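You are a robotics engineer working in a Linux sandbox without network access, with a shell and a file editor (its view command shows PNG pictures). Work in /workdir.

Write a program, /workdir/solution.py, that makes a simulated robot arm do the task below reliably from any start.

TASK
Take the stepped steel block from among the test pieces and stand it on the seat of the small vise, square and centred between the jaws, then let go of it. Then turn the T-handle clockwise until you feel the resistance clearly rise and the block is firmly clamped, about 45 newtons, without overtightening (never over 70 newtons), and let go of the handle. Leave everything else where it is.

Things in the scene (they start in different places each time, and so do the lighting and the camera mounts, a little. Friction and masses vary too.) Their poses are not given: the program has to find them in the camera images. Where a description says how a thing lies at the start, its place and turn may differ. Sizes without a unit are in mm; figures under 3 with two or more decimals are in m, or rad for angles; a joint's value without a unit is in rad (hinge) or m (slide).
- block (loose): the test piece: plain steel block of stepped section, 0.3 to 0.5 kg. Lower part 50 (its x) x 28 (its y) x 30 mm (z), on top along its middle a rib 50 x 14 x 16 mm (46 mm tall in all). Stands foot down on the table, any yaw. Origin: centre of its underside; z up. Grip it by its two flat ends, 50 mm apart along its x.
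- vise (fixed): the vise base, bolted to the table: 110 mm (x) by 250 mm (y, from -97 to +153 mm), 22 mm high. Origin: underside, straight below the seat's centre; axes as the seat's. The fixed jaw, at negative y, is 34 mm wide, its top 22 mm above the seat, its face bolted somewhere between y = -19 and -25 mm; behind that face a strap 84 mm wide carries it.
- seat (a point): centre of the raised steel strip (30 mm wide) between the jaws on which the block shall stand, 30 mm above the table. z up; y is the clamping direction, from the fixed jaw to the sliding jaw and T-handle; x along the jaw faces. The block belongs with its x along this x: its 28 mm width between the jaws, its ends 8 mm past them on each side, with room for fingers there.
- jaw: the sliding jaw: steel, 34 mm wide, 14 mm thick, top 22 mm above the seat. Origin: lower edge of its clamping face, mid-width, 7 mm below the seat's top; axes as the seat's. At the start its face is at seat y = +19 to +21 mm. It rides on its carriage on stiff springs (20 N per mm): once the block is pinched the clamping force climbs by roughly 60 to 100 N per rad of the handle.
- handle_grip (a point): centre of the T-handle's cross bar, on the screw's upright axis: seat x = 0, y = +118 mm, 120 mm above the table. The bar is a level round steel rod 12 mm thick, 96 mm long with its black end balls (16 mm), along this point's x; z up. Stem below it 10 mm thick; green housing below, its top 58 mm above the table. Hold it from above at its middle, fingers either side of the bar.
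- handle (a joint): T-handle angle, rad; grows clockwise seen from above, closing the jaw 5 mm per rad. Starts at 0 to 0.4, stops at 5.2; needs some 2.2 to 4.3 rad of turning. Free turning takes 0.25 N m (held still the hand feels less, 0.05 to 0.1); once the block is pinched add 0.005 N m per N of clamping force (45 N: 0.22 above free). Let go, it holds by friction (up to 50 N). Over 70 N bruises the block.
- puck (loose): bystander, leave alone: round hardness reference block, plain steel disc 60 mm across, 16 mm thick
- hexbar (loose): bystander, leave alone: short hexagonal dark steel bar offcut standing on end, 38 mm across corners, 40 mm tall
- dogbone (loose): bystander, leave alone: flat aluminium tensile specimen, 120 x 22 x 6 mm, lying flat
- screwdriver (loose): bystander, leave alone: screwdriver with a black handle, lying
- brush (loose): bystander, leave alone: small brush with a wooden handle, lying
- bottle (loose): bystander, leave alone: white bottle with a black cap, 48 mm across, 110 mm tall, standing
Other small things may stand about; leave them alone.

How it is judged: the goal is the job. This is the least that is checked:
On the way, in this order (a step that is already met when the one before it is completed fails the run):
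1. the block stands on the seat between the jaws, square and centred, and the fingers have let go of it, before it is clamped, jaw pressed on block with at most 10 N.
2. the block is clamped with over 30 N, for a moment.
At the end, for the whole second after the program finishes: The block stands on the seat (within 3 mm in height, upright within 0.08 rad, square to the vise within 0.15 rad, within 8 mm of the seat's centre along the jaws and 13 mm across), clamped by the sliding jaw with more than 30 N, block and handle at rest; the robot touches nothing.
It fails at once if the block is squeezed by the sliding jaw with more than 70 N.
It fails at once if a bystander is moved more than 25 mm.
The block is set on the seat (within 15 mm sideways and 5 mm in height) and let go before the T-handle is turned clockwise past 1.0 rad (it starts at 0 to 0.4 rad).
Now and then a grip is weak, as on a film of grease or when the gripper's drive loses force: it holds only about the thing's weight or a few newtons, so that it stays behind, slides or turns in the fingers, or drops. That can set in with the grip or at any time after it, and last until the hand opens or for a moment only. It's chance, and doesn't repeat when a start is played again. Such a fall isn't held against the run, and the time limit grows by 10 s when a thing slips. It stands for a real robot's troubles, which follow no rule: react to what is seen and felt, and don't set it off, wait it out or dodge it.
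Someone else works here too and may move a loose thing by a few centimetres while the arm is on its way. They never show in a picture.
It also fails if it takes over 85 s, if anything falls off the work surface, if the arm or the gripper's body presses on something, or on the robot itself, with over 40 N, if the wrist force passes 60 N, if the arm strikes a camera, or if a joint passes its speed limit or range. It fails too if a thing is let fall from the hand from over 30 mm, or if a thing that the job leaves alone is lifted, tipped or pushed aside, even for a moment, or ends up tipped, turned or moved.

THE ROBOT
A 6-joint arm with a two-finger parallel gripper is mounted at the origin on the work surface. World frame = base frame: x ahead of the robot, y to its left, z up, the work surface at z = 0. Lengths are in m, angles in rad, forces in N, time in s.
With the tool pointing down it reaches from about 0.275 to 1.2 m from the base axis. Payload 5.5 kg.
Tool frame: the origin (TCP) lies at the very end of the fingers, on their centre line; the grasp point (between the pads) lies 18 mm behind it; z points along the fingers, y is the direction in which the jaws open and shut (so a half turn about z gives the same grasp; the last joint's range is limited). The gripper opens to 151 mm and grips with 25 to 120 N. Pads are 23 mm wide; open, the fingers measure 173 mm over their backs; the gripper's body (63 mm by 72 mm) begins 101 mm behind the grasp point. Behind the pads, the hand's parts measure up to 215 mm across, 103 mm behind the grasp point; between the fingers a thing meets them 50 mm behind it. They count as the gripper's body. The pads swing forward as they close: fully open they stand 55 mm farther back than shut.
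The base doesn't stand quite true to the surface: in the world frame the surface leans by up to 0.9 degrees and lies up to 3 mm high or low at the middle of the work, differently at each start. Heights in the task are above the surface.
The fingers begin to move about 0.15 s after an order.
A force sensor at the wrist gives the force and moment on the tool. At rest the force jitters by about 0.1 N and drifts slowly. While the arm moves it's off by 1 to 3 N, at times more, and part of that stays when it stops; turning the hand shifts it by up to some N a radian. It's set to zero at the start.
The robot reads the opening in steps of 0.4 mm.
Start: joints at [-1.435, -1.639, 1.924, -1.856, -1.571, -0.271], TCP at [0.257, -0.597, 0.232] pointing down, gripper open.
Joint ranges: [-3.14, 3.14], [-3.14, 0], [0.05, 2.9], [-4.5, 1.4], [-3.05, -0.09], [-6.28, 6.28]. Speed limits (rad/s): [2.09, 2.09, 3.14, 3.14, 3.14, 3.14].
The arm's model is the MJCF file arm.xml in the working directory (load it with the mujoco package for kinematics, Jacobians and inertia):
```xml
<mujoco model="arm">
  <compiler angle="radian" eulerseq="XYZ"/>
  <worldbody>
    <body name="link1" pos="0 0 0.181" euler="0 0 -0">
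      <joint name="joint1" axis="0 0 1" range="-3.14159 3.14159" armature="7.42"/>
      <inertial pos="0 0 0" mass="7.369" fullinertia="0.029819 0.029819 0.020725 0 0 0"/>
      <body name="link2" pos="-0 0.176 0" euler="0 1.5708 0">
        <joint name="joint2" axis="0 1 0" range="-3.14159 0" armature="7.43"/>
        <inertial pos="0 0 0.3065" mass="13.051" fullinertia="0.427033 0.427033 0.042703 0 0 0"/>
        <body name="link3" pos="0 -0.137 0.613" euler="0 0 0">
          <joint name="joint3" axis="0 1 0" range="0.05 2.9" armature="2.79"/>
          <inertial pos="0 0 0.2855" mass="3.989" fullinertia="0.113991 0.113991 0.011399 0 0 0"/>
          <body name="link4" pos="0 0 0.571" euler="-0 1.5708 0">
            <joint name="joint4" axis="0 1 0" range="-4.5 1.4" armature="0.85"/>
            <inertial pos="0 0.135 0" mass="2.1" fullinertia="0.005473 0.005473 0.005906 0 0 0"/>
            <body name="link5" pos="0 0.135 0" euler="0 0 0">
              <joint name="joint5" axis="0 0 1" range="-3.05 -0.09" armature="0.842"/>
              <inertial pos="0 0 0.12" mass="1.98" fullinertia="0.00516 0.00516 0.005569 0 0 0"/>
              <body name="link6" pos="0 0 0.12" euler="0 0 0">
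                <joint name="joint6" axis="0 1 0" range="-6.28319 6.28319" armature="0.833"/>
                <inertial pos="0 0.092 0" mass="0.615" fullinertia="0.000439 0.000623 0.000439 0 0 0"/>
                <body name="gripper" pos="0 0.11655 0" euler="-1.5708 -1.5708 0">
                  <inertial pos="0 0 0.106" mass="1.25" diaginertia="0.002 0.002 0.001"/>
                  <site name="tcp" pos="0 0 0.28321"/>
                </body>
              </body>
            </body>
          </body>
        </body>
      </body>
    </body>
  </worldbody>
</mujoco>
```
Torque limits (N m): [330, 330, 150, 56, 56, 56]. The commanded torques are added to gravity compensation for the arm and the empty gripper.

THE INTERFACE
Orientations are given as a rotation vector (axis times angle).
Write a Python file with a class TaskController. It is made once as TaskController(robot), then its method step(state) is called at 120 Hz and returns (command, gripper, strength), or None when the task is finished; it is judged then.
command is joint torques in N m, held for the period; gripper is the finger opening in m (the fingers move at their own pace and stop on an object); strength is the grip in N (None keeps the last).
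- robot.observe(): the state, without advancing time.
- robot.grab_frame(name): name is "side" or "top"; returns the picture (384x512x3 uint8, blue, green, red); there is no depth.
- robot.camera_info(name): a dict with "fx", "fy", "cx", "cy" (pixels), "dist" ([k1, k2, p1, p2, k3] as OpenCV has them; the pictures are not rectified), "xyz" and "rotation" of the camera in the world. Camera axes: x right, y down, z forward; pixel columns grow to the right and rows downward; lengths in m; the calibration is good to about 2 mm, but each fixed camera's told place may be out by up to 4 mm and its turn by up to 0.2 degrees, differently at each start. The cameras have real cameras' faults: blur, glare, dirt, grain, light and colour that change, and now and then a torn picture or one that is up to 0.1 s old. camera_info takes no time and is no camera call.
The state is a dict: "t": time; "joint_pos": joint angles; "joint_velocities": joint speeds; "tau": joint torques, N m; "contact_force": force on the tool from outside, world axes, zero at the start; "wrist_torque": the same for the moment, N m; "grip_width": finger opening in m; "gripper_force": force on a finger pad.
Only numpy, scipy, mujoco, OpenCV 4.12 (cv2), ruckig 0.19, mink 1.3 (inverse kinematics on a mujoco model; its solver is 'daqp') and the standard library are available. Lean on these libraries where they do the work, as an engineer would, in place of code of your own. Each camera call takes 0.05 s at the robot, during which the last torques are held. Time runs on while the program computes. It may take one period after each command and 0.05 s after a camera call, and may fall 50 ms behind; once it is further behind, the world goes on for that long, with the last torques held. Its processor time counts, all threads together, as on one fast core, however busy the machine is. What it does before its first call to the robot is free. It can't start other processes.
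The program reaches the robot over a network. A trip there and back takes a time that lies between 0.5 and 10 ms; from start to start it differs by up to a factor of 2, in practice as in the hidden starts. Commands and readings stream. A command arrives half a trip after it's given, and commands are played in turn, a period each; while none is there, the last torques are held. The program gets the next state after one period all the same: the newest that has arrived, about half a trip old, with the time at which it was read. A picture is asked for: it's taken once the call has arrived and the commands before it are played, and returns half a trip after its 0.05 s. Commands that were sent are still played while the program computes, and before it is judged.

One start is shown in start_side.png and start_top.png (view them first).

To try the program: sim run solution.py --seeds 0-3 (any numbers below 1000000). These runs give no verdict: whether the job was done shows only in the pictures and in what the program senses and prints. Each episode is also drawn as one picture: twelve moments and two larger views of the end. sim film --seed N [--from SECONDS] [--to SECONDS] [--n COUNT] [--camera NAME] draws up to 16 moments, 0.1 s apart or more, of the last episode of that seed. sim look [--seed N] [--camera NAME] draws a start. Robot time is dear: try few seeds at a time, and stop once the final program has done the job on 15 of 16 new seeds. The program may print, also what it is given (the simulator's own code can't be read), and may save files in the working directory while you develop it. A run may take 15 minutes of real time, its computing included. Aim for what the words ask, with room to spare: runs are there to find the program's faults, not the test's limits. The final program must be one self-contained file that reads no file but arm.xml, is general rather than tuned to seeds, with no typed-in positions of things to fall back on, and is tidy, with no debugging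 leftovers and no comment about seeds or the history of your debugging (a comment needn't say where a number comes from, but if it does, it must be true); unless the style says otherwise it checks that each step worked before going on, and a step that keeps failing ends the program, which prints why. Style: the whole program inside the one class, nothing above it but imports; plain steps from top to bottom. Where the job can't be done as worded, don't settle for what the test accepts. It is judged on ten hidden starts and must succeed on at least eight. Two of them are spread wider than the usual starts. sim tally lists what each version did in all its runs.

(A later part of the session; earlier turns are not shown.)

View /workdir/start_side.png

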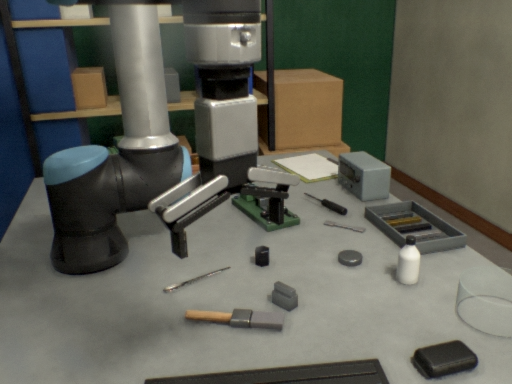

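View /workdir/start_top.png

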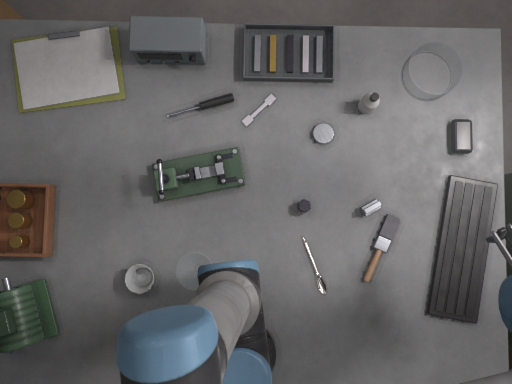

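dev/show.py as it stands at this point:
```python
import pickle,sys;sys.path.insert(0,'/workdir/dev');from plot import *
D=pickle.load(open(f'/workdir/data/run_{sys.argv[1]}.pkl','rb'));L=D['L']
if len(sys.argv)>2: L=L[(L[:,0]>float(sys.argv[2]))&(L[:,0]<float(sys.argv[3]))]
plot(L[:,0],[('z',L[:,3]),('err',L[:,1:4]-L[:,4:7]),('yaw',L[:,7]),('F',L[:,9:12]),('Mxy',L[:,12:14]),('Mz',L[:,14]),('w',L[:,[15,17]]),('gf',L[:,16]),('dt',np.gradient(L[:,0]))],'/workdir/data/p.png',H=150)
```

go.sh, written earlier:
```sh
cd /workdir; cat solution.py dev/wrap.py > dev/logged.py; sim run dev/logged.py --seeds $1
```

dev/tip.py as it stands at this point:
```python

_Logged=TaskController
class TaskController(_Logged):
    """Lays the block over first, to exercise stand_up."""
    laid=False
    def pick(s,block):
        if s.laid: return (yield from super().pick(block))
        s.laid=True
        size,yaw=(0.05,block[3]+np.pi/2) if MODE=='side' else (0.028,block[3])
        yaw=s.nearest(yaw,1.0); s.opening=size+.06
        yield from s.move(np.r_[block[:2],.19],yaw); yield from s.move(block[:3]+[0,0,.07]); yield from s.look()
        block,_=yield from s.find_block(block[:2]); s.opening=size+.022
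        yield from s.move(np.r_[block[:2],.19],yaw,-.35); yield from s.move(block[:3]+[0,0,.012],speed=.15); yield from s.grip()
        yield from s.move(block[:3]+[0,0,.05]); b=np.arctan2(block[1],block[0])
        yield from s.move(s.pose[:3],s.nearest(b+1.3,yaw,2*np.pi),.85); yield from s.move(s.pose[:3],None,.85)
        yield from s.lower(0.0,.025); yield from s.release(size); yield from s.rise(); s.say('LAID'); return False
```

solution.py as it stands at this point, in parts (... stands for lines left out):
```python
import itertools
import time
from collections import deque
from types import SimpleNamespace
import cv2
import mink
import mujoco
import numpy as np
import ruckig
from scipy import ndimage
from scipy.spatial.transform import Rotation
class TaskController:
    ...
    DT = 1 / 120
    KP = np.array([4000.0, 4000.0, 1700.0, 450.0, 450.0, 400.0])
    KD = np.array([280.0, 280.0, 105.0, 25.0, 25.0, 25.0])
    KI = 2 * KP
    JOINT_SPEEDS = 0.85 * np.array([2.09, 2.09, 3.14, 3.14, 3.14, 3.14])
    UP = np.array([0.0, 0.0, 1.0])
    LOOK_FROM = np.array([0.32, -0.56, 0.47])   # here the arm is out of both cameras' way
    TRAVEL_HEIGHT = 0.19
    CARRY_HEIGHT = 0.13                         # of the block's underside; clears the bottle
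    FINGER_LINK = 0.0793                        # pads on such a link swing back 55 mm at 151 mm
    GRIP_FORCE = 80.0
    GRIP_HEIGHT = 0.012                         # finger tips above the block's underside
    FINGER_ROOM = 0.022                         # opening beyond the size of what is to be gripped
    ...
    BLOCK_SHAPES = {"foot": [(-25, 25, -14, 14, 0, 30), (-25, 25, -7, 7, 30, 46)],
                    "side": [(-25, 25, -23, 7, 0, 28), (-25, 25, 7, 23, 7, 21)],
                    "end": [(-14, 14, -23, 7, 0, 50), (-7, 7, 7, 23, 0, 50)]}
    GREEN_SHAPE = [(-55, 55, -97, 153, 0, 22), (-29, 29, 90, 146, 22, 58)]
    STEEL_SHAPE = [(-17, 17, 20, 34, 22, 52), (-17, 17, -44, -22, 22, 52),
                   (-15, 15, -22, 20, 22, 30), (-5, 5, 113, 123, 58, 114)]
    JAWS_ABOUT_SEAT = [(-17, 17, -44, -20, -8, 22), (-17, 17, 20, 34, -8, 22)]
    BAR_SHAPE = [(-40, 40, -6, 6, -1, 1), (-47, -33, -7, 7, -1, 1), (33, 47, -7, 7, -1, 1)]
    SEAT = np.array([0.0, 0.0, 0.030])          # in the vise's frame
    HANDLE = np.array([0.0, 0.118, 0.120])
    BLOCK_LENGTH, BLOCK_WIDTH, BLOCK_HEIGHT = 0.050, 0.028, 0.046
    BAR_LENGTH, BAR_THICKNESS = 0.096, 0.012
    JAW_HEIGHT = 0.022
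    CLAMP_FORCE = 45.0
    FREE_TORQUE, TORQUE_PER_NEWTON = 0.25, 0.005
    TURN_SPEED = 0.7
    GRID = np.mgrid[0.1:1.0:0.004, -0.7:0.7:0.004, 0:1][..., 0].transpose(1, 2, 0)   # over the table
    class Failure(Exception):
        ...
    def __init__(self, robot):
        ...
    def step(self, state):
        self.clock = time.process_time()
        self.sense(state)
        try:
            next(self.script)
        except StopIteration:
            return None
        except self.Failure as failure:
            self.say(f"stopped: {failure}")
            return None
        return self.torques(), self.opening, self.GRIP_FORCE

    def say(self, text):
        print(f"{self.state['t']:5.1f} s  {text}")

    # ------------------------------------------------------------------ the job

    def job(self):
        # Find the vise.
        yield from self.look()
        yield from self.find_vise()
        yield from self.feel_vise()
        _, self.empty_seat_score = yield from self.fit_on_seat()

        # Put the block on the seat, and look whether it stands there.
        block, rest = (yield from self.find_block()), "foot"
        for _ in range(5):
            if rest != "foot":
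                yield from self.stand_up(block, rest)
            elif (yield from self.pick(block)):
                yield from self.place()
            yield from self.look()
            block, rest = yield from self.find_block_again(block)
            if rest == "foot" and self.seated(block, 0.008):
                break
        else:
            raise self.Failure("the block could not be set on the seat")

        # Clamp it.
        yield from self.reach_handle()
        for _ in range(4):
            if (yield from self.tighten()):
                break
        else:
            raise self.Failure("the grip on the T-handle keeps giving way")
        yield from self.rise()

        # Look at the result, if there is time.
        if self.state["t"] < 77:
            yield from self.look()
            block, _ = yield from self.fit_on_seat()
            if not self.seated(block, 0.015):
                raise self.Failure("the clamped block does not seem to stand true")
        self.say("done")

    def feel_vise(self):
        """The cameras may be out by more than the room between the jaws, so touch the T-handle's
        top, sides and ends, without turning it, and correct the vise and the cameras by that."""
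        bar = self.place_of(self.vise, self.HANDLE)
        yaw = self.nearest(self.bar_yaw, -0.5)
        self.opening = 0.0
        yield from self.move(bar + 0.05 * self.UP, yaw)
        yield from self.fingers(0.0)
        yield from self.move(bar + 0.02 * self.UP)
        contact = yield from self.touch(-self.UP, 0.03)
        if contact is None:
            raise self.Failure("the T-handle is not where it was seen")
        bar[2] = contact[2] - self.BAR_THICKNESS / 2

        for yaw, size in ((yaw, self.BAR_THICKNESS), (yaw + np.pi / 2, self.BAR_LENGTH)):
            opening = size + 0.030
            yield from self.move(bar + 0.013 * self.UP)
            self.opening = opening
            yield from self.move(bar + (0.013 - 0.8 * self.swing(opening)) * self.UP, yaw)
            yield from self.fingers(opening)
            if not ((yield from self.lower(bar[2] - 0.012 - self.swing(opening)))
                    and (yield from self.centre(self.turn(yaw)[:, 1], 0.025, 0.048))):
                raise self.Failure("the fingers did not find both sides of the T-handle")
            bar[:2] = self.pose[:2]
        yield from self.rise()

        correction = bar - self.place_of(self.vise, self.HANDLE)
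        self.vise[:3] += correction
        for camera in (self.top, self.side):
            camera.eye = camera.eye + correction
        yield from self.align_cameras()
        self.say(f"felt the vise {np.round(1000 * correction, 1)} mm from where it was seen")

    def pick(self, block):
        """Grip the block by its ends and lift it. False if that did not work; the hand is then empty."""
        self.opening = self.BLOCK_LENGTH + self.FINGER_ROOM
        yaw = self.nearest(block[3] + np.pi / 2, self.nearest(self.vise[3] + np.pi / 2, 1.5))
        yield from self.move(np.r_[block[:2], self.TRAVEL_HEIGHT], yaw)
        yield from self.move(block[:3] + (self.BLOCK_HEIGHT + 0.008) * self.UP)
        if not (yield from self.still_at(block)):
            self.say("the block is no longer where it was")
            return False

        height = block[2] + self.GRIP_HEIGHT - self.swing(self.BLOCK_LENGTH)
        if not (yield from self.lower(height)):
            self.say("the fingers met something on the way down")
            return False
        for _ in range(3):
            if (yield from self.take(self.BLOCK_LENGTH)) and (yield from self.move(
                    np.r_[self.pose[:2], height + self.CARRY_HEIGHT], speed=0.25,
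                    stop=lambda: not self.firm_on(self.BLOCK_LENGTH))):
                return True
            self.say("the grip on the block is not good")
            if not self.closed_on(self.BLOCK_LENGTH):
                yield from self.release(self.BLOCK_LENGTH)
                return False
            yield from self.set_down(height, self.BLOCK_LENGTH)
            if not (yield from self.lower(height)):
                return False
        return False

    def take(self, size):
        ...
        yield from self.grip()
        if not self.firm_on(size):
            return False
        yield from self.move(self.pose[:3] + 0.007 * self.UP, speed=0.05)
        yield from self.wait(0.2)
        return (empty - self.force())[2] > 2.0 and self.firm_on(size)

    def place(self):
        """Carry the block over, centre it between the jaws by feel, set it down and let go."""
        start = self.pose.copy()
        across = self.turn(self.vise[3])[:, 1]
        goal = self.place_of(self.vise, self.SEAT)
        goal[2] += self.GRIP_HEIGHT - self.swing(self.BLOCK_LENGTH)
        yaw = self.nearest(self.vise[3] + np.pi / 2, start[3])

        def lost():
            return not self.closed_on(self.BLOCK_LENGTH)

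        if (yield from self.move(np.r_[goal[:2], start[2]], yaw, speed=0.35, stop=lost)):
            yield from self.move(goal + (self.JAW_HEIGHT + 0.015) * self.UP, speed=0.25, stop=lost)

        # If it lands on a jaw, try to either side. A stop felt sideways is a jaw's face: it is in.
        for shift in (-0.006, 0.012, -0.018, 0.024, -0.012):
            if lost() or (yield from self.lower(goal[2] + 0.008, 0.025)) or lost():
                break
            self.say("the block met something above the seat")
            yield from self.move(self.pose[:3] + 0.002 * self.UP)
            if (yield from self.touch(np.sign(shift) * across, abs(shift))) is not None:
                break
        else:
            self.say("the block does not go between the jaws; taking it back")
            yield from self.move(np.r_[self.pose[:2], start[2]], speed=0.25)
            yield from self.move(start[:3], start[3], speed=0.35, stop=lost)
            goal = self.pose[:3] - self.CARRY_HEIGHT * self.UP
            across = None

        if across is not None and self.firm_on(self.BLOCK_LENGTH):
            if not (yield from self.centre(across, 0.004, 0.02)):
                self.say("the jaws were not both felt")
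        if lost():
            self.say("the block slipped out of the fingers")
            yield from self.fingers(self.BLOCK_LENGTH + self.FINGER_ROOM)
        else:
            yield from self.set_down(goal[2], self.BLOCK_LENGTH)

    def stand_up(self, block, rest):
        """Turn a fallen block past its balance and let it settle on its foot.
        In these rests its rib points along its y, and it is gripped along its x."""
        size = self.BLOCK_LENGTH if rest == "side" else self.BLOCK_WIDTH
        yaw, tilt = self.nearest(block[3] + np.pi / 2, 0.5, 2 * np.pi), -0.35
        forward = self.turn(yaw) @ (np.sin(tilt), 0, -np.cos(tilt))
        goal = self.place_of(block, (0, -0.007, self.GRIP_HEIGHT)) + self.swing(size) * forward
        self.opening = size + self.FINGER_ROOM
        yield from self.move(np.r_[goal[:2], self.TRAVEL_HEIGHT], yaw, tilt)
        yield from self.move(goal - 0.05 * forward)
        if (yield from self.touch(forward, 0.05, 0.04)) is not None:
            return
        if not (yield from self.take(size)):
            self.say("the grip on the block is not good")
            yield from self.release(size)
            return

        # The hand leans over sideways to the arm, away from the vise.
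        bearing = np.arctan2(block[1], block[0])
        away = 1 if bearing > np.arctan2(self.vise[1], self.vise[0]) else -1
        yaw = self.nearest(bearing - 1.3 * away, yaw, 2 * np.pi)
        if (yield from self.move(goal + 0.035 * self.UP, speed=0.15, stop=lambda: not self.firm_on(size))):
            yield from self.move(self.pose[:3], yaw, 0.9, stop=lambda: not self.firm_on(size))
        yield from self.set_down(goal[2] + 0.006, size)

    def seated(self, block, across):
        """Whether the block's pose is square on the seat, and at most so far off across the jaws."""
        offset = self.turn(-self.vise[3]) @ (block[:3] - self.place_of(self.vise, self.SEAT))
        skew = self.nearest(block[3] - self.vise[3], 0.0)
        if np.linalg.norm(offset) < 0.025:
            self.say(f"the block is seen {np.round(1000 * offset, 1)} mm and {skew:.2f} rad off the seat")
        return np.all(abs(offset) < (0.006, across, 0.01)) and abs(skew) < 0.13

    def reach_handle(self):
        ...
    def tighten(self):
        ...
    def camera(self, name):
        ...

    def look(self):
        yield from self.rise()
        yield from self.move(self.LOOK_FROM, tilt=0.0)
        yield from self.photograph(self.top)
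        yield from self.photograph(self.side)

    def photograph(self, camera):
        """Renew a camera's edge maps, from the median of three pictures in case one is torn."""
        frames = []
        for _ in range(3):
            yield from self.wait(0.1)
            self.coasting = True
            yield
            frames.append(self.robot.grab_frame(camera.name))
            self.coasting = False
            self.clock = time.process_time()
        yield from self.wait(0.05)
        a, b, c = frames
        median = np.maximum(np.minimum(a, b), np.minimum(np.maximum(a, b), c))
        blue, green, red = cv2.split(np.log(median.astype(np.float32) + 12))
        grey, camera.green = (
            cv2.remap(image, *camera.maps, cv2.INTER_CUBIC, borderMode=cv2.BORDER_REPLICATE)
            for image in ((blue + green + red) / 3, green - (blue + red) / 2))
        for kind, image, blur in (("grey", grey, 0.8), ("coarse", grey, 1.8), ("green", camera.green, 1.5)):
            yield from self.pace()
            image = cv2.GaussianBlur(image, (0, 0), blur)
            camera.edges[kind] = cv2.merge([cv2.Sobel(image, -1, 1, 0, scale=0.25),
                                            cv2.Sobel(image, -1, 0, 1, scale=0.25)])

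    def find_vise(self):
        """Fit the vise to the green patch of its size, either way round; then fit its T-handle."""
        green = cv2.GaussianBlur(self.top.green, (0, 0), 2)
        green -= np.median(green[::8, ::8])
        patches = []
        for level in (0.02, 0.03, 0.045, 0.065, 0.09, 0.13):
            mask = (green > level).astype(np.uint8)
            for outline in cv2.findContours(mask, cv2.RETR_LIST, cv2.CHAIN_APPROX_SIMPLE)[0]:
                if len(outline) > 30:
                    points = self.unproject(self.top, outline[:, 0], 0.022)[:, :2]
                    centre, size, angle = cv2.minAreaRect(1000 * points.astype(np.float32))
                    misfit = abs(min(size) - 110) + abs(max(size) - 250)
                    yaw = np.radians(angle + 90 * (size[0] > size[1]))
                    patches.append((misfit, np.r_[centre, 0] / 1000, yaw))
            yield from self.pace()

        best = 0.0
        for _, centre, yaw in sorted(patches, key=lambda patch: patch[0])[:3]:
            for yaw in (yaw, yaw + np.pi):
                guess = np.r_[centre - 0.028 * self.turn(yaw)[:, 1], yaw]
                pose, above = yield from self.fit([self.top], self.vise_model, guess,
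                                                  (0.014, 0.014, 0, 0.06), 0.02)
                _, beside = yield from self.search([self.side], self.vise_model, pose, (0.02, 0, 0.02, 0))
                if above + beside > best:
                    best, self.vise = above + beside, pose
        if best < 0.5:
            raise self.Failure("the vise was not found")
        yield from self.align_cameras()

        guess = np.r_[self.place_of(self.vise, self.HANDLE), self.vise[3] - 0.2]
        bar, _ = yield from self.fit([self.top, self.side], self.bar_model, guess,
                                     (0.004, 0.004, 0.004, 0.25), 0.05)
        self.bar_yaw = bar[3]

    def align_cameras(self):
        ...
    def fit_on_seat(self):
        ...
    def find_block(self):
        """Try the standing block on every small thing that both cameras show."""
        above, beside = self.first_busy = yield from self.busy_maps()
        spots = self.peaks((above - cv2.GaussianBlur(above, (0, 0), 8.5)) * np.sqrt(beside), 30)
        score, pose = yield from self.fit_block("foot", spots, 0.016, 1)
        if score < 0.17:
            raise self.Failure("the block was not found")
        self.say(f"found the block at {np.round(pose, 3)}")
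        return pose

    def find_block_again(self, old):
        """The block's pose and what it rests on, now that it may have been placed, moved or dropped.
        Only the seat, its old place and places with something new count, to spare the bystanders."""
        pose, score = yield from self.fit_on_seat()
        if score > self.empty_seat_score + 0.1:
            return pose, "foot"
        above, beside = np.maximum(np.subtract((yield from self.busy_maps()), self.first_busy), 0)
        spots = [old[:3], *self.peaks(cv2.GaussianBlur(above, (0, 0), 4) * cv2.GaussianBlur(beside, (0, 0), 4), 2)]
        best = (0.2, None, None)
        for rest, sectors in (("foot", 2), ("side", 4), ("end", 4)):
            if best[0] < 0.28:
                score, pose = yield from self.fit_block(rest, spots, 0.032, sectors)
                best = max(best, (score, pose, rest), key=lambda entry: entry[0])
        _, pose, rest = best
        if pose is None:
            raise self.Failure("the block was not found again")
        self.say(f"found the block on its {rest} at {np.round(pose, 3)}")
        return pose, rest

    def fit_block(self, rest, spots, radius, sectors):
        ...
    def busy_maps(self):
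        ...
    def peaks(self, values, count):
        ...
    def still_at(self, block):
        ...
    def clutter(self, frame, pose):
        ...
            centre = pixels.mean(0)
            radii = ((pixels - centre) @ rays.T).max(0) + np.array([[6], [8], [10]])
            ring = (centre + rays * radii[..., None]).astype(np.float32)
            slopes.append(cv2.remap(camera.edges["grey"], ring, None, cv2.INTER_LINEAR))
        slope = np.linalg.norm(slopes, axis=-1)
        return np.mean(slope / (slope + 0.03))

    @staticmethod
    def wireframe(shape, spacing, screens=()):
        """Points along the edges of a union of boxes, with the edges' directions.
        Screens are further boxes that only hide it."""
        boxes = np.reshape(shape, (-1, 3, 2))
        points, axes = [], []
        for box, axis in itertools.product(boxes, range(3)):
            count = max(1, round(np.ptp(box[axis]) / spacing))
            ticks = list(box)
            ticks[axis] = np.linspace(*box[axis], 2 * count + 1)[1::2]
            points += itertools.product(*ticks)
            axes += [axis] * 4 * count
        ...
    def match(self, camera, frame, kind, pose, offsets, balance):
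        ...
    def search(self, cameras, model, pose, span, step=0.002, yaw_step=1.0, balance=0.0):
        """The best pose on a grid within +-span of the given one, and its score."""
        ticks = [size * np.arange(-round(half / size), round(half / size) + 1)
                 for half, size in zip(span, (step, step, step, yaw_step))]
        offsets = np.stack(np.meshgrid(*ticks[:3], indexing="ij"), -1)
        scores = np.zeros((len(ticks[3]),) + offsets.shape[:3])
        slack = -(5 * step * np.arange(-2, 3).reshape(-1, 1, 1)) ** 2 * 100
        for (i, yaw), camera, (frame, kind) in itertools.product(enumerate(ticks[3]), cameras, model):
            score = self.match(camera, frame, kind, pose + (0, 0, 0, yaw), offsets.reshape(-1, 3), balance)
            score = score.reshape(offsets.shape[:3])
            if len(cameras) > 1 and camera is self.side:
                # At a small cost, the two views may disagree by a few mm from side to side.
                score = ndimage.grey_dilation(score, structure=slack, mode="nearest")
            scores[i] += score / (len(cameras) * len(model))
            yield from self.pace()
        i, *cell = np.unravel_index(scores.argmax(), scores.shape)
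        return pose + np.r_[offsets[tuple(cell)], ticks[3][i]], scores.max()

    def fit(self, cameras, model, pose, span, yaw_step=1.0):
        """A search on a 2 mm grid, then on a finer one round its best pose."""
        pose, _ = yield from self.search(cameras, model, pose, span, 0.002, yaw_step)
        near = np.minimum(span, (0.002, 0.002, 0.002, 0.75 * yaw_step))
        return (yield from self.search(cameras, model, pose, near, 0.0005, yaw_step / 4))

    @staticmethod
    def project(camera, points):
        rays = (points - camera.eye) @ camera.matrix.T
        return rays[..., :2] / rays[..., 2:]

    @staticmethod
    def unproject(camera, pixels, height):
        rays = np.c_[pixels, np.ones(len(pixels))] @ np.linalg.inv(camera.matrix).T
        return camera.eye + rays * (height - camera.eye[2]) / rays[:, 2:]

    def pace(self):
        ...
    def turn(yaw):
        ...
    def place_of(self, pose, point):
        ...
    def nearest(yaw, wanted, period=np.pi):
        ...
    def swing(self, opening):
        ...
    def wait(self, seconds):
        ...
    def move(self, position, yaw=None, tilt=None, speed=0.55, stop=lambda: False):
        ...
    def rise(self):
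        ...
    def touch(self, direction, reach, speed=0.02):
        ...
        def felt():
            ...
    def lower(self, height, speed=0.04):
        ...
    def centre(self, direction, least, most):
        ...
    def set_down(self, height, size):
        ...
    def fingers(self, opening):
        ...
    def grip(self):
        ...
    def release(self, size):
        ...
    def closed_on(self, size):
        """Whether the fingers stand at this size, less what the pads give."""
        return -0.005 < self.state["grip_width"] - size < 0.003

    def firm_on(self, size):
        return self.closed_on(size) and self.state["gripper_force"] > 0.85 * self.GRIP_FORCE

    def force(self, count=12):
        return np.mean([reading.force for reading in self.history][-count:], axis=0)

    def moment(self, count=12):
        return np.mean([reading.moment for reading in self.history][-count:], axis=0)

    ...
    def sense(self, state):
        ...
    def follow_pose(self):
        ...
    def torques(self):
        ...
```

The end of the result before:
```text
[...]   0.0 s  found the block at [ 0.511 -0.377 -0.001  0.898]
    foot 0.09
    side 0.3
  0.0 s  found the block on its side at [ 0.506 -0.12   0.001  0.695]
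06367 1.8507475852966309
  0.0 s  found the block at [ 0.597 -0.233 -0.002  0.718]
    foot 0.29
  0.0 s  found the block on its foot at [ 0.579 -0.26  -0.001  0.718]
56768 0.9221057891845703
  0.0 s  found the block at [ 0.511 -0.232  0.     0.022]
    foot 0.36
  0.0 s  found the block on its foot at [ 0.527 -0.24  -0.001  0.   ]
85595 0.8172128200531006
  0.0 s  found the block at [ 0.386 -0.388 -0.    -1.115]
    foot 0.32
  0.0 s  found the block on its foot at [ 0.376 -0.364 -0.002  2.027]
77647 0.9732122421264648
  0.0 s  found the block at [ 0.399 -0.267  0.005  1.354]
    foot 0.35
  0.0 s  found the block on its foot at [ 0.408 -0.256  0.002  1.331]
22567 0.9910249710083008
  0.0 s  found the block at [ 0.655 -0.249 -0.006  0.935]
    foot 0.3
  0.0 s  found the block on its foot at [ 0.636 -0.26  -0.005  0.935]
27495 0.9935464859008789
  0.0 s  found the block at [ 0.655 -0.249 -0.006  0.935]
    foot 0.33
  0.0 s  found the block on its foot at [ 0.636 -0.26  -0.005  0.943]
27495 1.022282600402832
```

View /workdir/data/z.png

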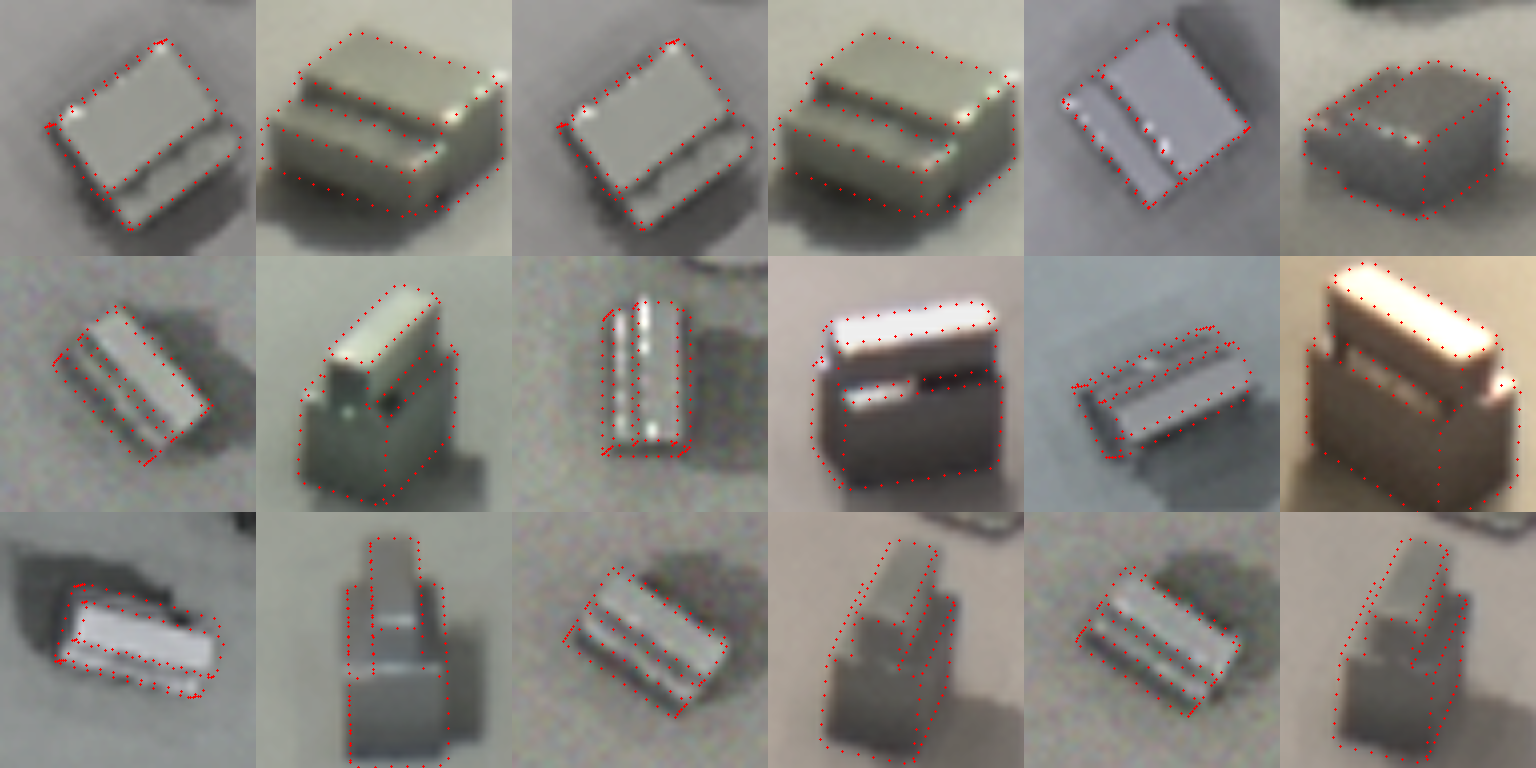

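```bash
cd /workdir; python - <<'E'
s=open('dev/tip.py').read()
s=s.replace("yield from s.move(np.r_[block[:2],.19],yaw); yield from s.move(block[:3]+[0,0,.07]); yield from s.look()\n        block,_=yield from s.find_block(block[:2]); ","")
s=s.replace("yield from s.grip()","ok=yield from s.take(size)\n        if not ok: raise s.Failure('rig')")
open('dev/tip.py','w').write(s)
E
mk(){ (cat solution.py dev/wrap.py; echo "$3"; cat dev/$2.py) > dev/$1.py; }
mk t2 tip "MODE='end'";  mk t4 fault "MODE='drop'"
sim run dev/t2.py --seeds 5; sim run dev/t4.py --seeds 10,11
```

```text
seed 5: ran (82.28 s)
  peaks (forces smoothed over 0.04 s; joint_speed as a share of its limit): {'wrist_N': 14.02, 'joint_speed': 0.85}
  printed:
            centre shift -3.1 True
            centre shift -0.7 True
     17.1 s  felt the vise [ 0.1 -3.2  3.6] mm from where it was seen
            seat score 0.27
     19.2 s  found the block at [ 0.392 -0.24  -0.004  0.217]
     29.1 s  LAID
            seat score 0.26
     35.4 s  found the block on its end at [ 0.372 -0.26  -0.005  2.311]
            seat score 0.27
     51.6 s  found the block on its foot at [ 0.356 -0.272 -0.004  0.695]
            centre shift -0.7 True
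            seat score 0.55
     69.6 s  the block is seen [ 0.4 -2.  -2. ] mm and -0.03 rad off the seat
     80.4 s  turned 3.67 rad, clamping with about 44 N
     81.0 s  done
    tag 22250
seed 5 drawn, picture: /workdir/pics/film_40_5.png
1 run
seed 10: ran (69.97 s)
  peaks (forces smoothed over 0.04 s; joint_speed as a share of its limit): {'wrist_N': 8.51, 'joint_speed': 0.83}
  printed:
            centre shift -0.5 True
            centre shift -0.5 True
     16.7 s  felt the vise [ 0.3 -0.6  2.2] mm from where it was seen
            seat score 0.15
     18.3 s  found the block at [ 0.511 -0.377 -0.001  0.912]
     26.6 s  the block slipped out of the fingers
            seat score 0.15
     33.6 s  found the block on its side at [ 4.000e-01 -1.130e-01  3.000e-03  4.997e+00]
            seat score 0.15
     42.0 s  found the block on its side at [ 4.000e-01 -1.130e-01  2.000e-03  4.974e+00]
            seat score 0.14
     51.2 s  found the block on its side at [ 0.4   -0.113  0.006  4.997]
            seat score 0.16
     60.3 s  found the block on its side at [ 0.4   -0.113  0.006  4.997]
            seat score 0.15
     68.7 s  found the block on its side at [ 4.000e-01 -1.130e-01  2.000e-03  4.974e+00]
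     68.7 s  stopped: the block could not be set on the seat
    tag 06367
seed 11: ran (77.02 s)
  peaks (forces smoothed over 0.04 s; joint_speed as a share of its limit): {'wrist_N': 11.4, 'joint_speed': 0.83}
  printed:
            centre shift 3.6 True
            centre shift -5.2 True
     16.6 s  felt the vise [ 6.3  0.8 -3.3] mm from where it was seen
            seat score 0.19
     18.2 s  found the block at [ 0.553 -0.339 -0.002 -0.808]
     26.1 s  the block slipped out of the fingers
            seat score 0.18
     32.0 s  found the block on its side at [ 5.300e-01 -1.980e-01  1.000e-03  5.236e+00]
            seat score 0.19
     46.6 s  found the block on its foot at [ 5.180e-01 -2.080e-01  1.000e-03  2.514e+00]
            centre shift 1.8 True
            seat score 0.58
     62.7 s  the block is seen [0.6 1.3 0.5] mm and 0.03 rad off the seat
     72.1 s  turned 2.99 rad, clamping with about 45 N
            seat score 0.55
     75.7 s  the block is seen [-0.3 -3.3 -0.5] mm and 0.00 rad off the seat
     75.7 s  done
    tag 64689
seed 10 drawn, picture: /workdir/pics/film_42_10.png
seed 11 drawn, picture: /workdir/pics/film_42_11.png
2 run
```

View /workdir/pics/film_42_10.png

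```bash
cd /workdir; python dev/show.py 06367 33 40;  sim film --seed 11 --from 34 --to 43 --n 12
```

View /workdir/data/p.png

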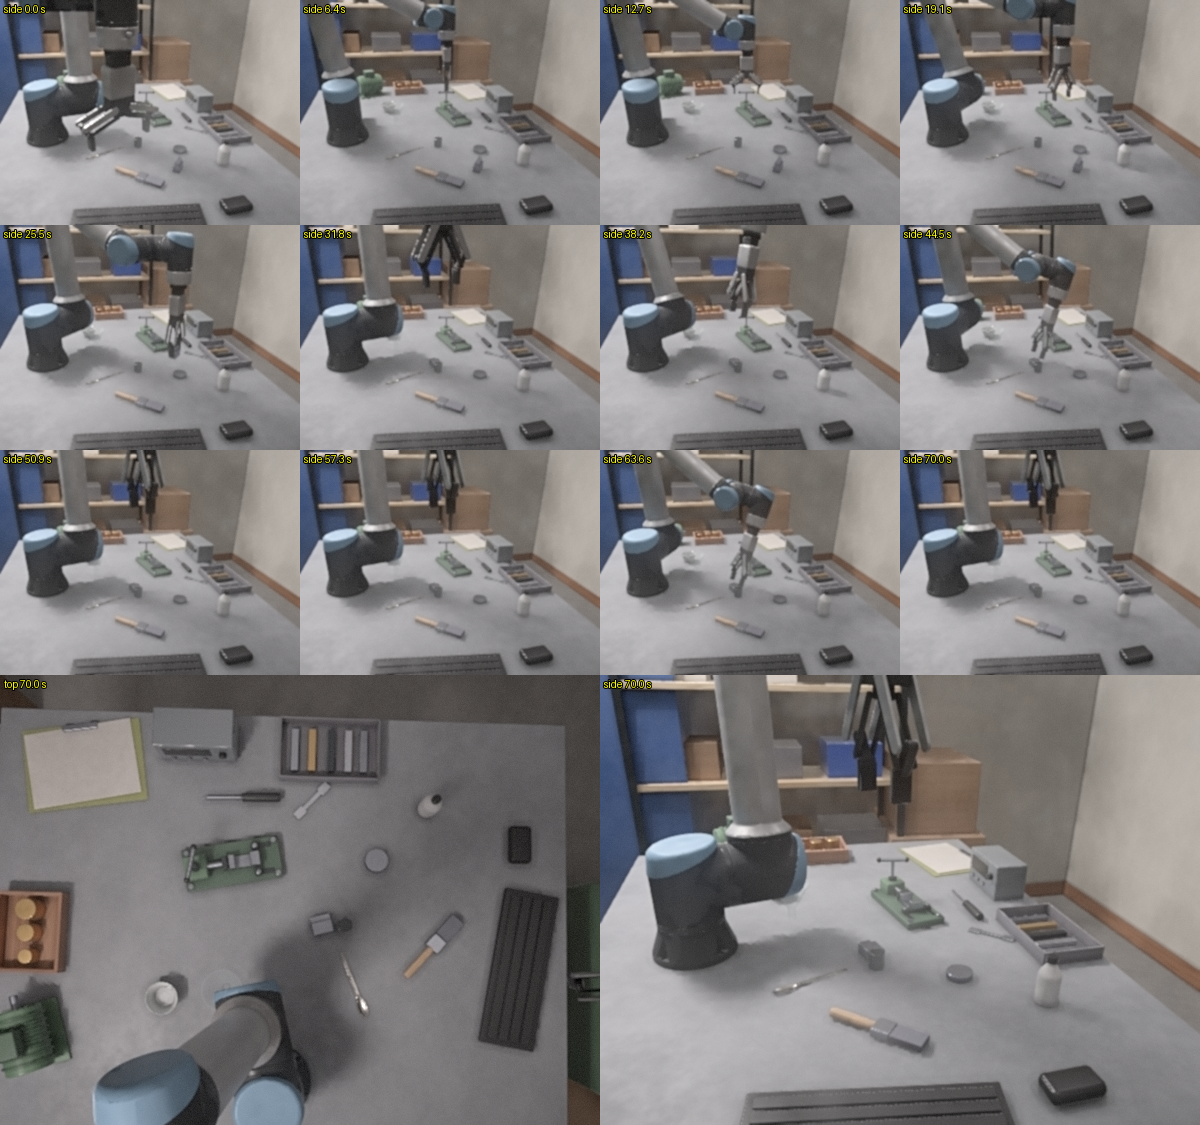

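```text
picture: /workdir/pics/part_1_11.png
```

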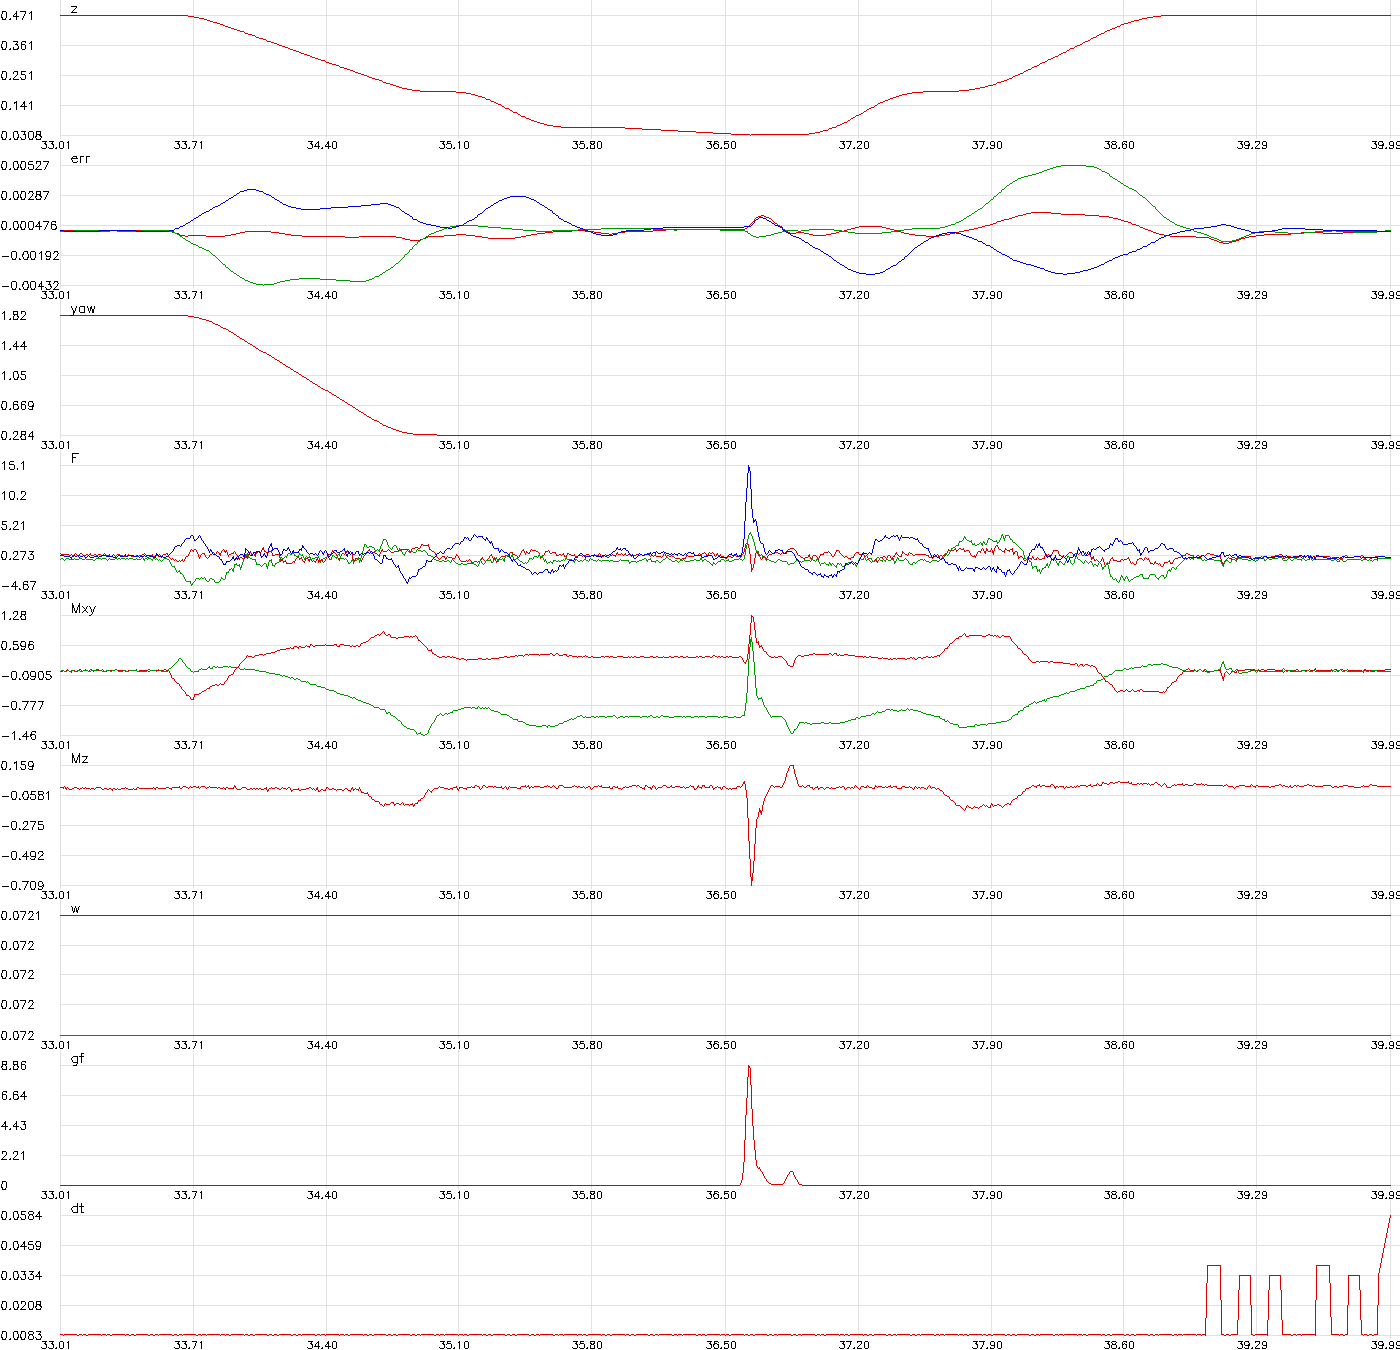

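```bash
cd /workdir; python - <<'E'
s=open('solution.py').read()
def rep(a,b):
    global s
    assert s.count(a)==1,(s.count(a),a); s=s.replace(a,b)
def between(a,b,new):
    global s
    i=s.index(a); j=s.index(b,i); s=s[:i]+new+s[j:]
between("        # Find the vise.","            if rest == \"foot\" and self.seated",'''        # Find the vise, by sight and then by touch.
        yield from self.look()
        yield from self.keep_looking("vise", self.find_vise)
        for _ in range(2):
            if (yield from self.feel_vise()):
                break
            self.say("the T-handle was not felt where it was seen")
            yield from self.rise()
        else:
            raise self.Failure("the vise could not be located by touch")
        _, self.empty_seat_score = yield from self.fit_on_seat()

        # Put the block on the seat, and look whether it stands there.
        block, rest = yield from self.keep_looking("block", self.find_block)
        for _ in range(5):
            if rest != "foot":
                yield from self.stand_up(block, rest)
            elif (yield from self.pick(block)):
                yield from self.place()
            yield from self.look()
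            block, rest = yield from self.keep_looking("block", self.find_block_again, block)
''')
rep('''        if contact is None:
            raise self.Failure("the T-handle is not where it was seen")
''','''        if contact is None:
            return False
''')
rep('''raise self.Failure("the fingers did not find both sides of the T-handle")''','return False')
rep('''mm from where it was seen")
''','''mm from where it was seen")
        return True
''')
rep('''        if (yield from self.touch(forward, 0.05, 0.04)) is not None:
''','''        if (yield from self.touch(forward, 0.05, 0.03)) is not None:
            self.say("the fingers met something on the way down")
''')
rep('''    def photograph(self''','''    def keep_looking(self, thing, find, *hints):
        """What find() makes of the pictures; if it is None, try again with new ones."""
        for attempt in range(3):
            if attempt:
                yield from self.look()
            found = yield from find(*hints)
            if found is not None:
                return found
        raise self.Failure(f"the {thing} was not found")

    def photograph(self''')
rep('''            raise self.Failure("the vise was not found")''','            return None')
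rep('''        self.bar_yaw = bar[3]
''','''        self.bar_yaw = bar[3]
        return self.vise
''')
rep('''            raise self.Failure("the block was not found")
        self.say(f"found the block at {np.round(pose, 3)}")
        return pose
''','''            return None
        self.say(f"found the block at {self.text(pose[:2])} mm")
        return pose, "foot"
''')
rep('''            raise self.Failure("the block was not found again")''','            return None')
rep('at {np.round(pose, 3)}")','at {self.text(pose[:2])} mm")')
rep('{np.round(1000 * correction, 1)}','{self.text(correction)}')
rep('{np.round(1000 * offset, 1)}','{self.text(offset)}')
rep('''    # ------------------------------------------------------------------ the job
''','''    @staticmethod
    def text(lengths):
        return "(" + ", ".join(f"{1000 * length:.1f}" for length in lengths) + ")"

    # ------------------------------------------------------------------ the job
''')
# clearer split of place()
between("    def place(self):","    def stand_up",'''    def place(self):
        """Carry the block over, centre it between the jaws by feel, set it down and let go."""
        start = self.pose.copy()
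        across = self.turn(self.vise[3])[:, 1]
        goal = self.place_of(self.vise, self.SEAT)
        height = goal[2] + self.GRIP_HEIGHT - self.swing(self.BLOCK_LENGTH)
        yaw = self.nearest(self.vise[3] + np.pi / 2, start[3])
        if (yield from self.move(np.r_[goal[:2], start[2]], yaw, speed=0.35, stop=self.block_lost)):
            yield from self.move(np.r_[goal[:2], height + self.JAW_HEIGHT + 0.015], speed=0.25,
                                 stop=self.block_lost)

        if (yield from self.enter_jaws(height + 0.008, across)):
            if self.firm_on(self.BLOCK_LENGTH) and not (yield from self.centre(across, 0.004, 0.02)):
                self.say("the jaws were not both felt")
        elif not self.block_lost():
            self.say("the block does not go between the jaws; taking it back")
            yield from self.move(np.r_[self.pose[:2], start[2]], speed=0.25)
            yield from self.move(start[:3], start[3], speed=0.35, stop=self.block_lost)
            height = start[2] - self.CARRY_HEIGHT

        if self.block_lost():
            self.say("the block slipped out of the fingers")
            yield from self.fingers(self.BLOCK_LENGTH + self.FINGER_ROOM)
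        else:
            yield from self.set_down(height, self.BLOCK_LENGTH)

    def enter_jaws(self, height, across):
        """Lower the block between the jaws. If it lands on one, try to either side.
        A stop felt sideways is a jaw's face: the block is in, and only hangs low in the fingers."""
        for shift in (-0.006, 0.012, -0.018, 0.024, -0.012):
            if self.block_lost():
                return False
            if (yield from self.lower(height, 0.025)):
                return True
            self.say("the block met something above the seat")
            yield from self.move(self.pose[:3] + 0.002 * self.UP)
            if (yield from self.touch(np.sign(shift) * across, abs(shift))) is not None:
                return True
        return False

''')
rep('''    def force(self''','''    def block_lost(self):
        return not self.closed_on(self.BLOCK_LENGTH)

    def force(self''')
rep('''            if not self.closed_on(self.BLOCK_LENGTH):
                yield from self.release''','''            if self.block_lost():
                yield from self.release''')
rep("slack = -(5 * step * np.arange(-2, 3).reshape(-1, 1, 1)) ** 2 * 100","slack = -0.01 * (np.arange(-2, 3).reshape(-1, 1, 1) * step / 0.002) ** 2")
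open('solution.py','w').write(s)
E
cat >> dev/wrap.py <<'E'
    nf=nm=0
    def touch(s,d,reach,speed=0.02):
        i=len(s.L); r=yield from super().touch(d,reach,speed); L=np.array(s.L[i:]); 
        f=(L[7:19,9:12].mean(0)-L[19:,9:12])@d; m=(L[19:,12:15]-L[7:19,12:15].mean(0))@np.cross(s.UP,d)
        if len(f)>2:
            f=(f[1:]+f[:-1])/2; m=(m[1:]+m[:-1])/2; hit=np.where((f>3)|(m>.5))[0]; n=hit[0]-6 if len(hit) else len(f)
            if n>0: s.nf=max(s.nf,f[:n].max()); s.nm=max(s.nm,m[:n].max())
        return r
    def fit_block(s,*a):
        r=yield from super().fit_block(*a); print('        block score %s %.2f'%(a[0],r[0])); return r
    def reach_handle(s):
        print('        noise %.2f N %.2f Nm'%(s.nf,s.nm)); yield from super().reach_handle()
E
bash dev/go.sh 100-105 | grep -v drawn
```

```text
seed 100: ran (55.48 s)
  peaks (forces smoothed over 0.04 s; joint_speed as a share of its limit): {'wrist_N': 11.01, 'joint_speed': 0.77}
  printed:
            centre shift 5.2 True
            centre shift -4.2 True
     16.9 s  felt the vise (3.4, 5.8, -1.3) mm from where it was seen
            seat score 0.17
            block score foot 0.05
            block score foot 0.23
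     22.6 s  found the block at (420.0, -275.0) mm
            centre shift -3.5 True
            seat score 0.50
     39.6 s  the block is seen (0.3, -2.0, -0.5) mm and 0.00 rad off the seat
            noise 1.49 N 0.21 Nm
     50.4 s  turned 3.89 rad, clamping with about 44 N
            seat score 0.47
     54.2 s  the block is seen (2.1, -9.3, -1.5) mm and -0.02 rad off the seat
     54.2 s  done
    tag 40615
seed 101: ran (55.5 s)
  peaks (forces smoothed over 0.04 s; joint_speed as a share of its limit): {'wrist_N': 9.73, 'joint_speed': 0.79}
  printed:
            centre shift -0.6 True
            centre shift 2.7 True
     17.0 s  felt the vise (-2.8, -0.4, -1.3) mm from where it was seen
            seat score 0.12
            block score foot 0.30
     18.3 s  found the block at (587.0, -241.5) mm
     24.7 s  the grip on the block is not good
            centre shift -2.3 True
            seat score 0.46
     41.1 s  the block is seen (-0.5, 0.0, -3.0) mm and 0.00 rad off the seat
            noise 1.54 N 0.19 Nm
     50.5 s  turned 2.91 rad, clamping with about 45 N
            seat score 0.42
     54.2 s  the block is seen (-1.9, -5.4, 2.0) mm and 0.03 rad off the seat
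     54.2 s  done
    tag 98383
seed 102: ran (55.93 s, 0.05 s of it while the program computed)
  peaks (forces smoothed over 0.04 s; joint_speed as a share of its limit): {'wrist_N': 12.17, 'joint_speed': 0.85}; upsets: ['block was moved 26 mm at 18.8 s']
  printed:
            centre shift -4.7 True
            centre shift 2.2 True
     16.5 s  felt the vise (-4.0, -3.3, -0.4) mm from where it was seen
            seat score 0.25
            block score foot 0.30
     17.8 s  found the block at (512.0, -300.0) mm
     20.8 s  the block is no longer where it was
            seat score 0.26
            block score foot 0.31
     24.5 s  found the block on its foot at (487.5, -292.0) mm
            centre shift -1.8 True
            seat score 0.55
     40.9 s  the block is seen (0.1, -0.5, -0.5) mm and 0.03 rad off the seat
            noise 1.54 N 0.22 Nm
     50.9 s  turned 3.37 rad, clamping with about 45 N
            seat score 0.53
     54.6 s  the block is seen (-0.9, -6.7, -1.0) mm and 0.00 rad off the seat
     54.6 s  done
    tag 27652
seed 103: ran (56.6 s)
  peaks (forces smoothed over 0.04 s; joint_speed as a share of its limit): {'wrist_N': 10.65, 'joint_speed': 0.85}; upsets: ['block was moved 18 mm at 18.7 s']
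  printed:
            centre shift -7.5 True
            centre shift -0.3 True
     16.6 s  felt the vise (0.5, -7.5, -2.0) mm from where it was seen
            seat score 0.16
            block score foot 0.35
     18.0 s  found the block at (553.0, -310.0) mm
     20.6 s  the block is no longer where it was
            seat score 0.15
            block score foot 0.35
     24.2 s  found the block on its foot at (552.5, -327.5) mm
            centre shift -1.0 True
            seat score 0.48
     41.1 s  the block is seen (1.3, -2.5, -0.5) mm and -0.05 rad off the seat
            noise 1.23 N 0.20 Nm
     51.7 s  turned 3.77 rad, clamping with about 44 N
            seat score 0.44
     55.3 s  the block is seen (1.5, -10.4, -0.5) mm and 0.00 rad off the seat
     55.3 s  done
    tag 49692
seed 104: ran (53.08 s)
  peaks (forces smoothed over 0.04 s; joint_speed as a share of its limit): {'wrist_N': 8.89, 'joint_speed': 0.79}
  printed:
            centre shift 1.1 True
            centre shift -5.4 True
     16.4 s  felt the vise (5.2, -1.8, 0.0) mm from where it was seen
            seat score 0.18
            block score foot 0.31
     18.2 s  found the block at (519.5, -190.0) mm
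     23.5 s  the grip on the block is not good
            centre shift 1.8 True
            seat score 0.54
     38.2 s  the block is seen (1.7, -2.1, -0.5) mm and 0.03 rad off the seat
            noise 2.33 N 0.24 Nm
     47.9 s  turned 3.06 rad, clamping with about 45 N
            seat score 0.52
     51.8 s  the block is seen (1.8, -5.7, -2.5) mm and 0.03 rad off the seat
     51.8 s  done
    tag 77268
seed 105: ran (58.88 s)
  peaks (forces smoothed over 0.04 s; joint_speed as a share of its limit): {'wrist_N': 9.53, 'joint_speed': 0.76}; upsets: ['block was moved 29 mm at 19.7 s']
  printed:
            centre shift -7.7 True
            centre shift 5.3 True
     16.9 s  felt the vise (-6.7, -6.6, 1.5) mm from where it was seen
            seat score 0.10
            block score foot 0.39
     18.8 s  found the block at (495.5, -148.0) mm
     21.4 s  the block is no longer where it was
            seat score 0.09
            block score foot 0.37
     25.6 s  found the block on its foot at (519.5, -131.5) mm
            centre shift -3.3 True
            seat score 0.49
     42.7 s  the block is seen (1.5, -0.0, -4.0) mm and 0.05 rad off the seat
            noise 1.21 N 0.20 Nm
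     53.6 s  turned 3.82 rad, clamping with about 45 N
            seat score 0.44
     57.6 s  the block is seen (-1.0, -8.0, -4.0) mm and 0.03 rad off the seat
     57.6 s  done
    tag 55220
6 run
```

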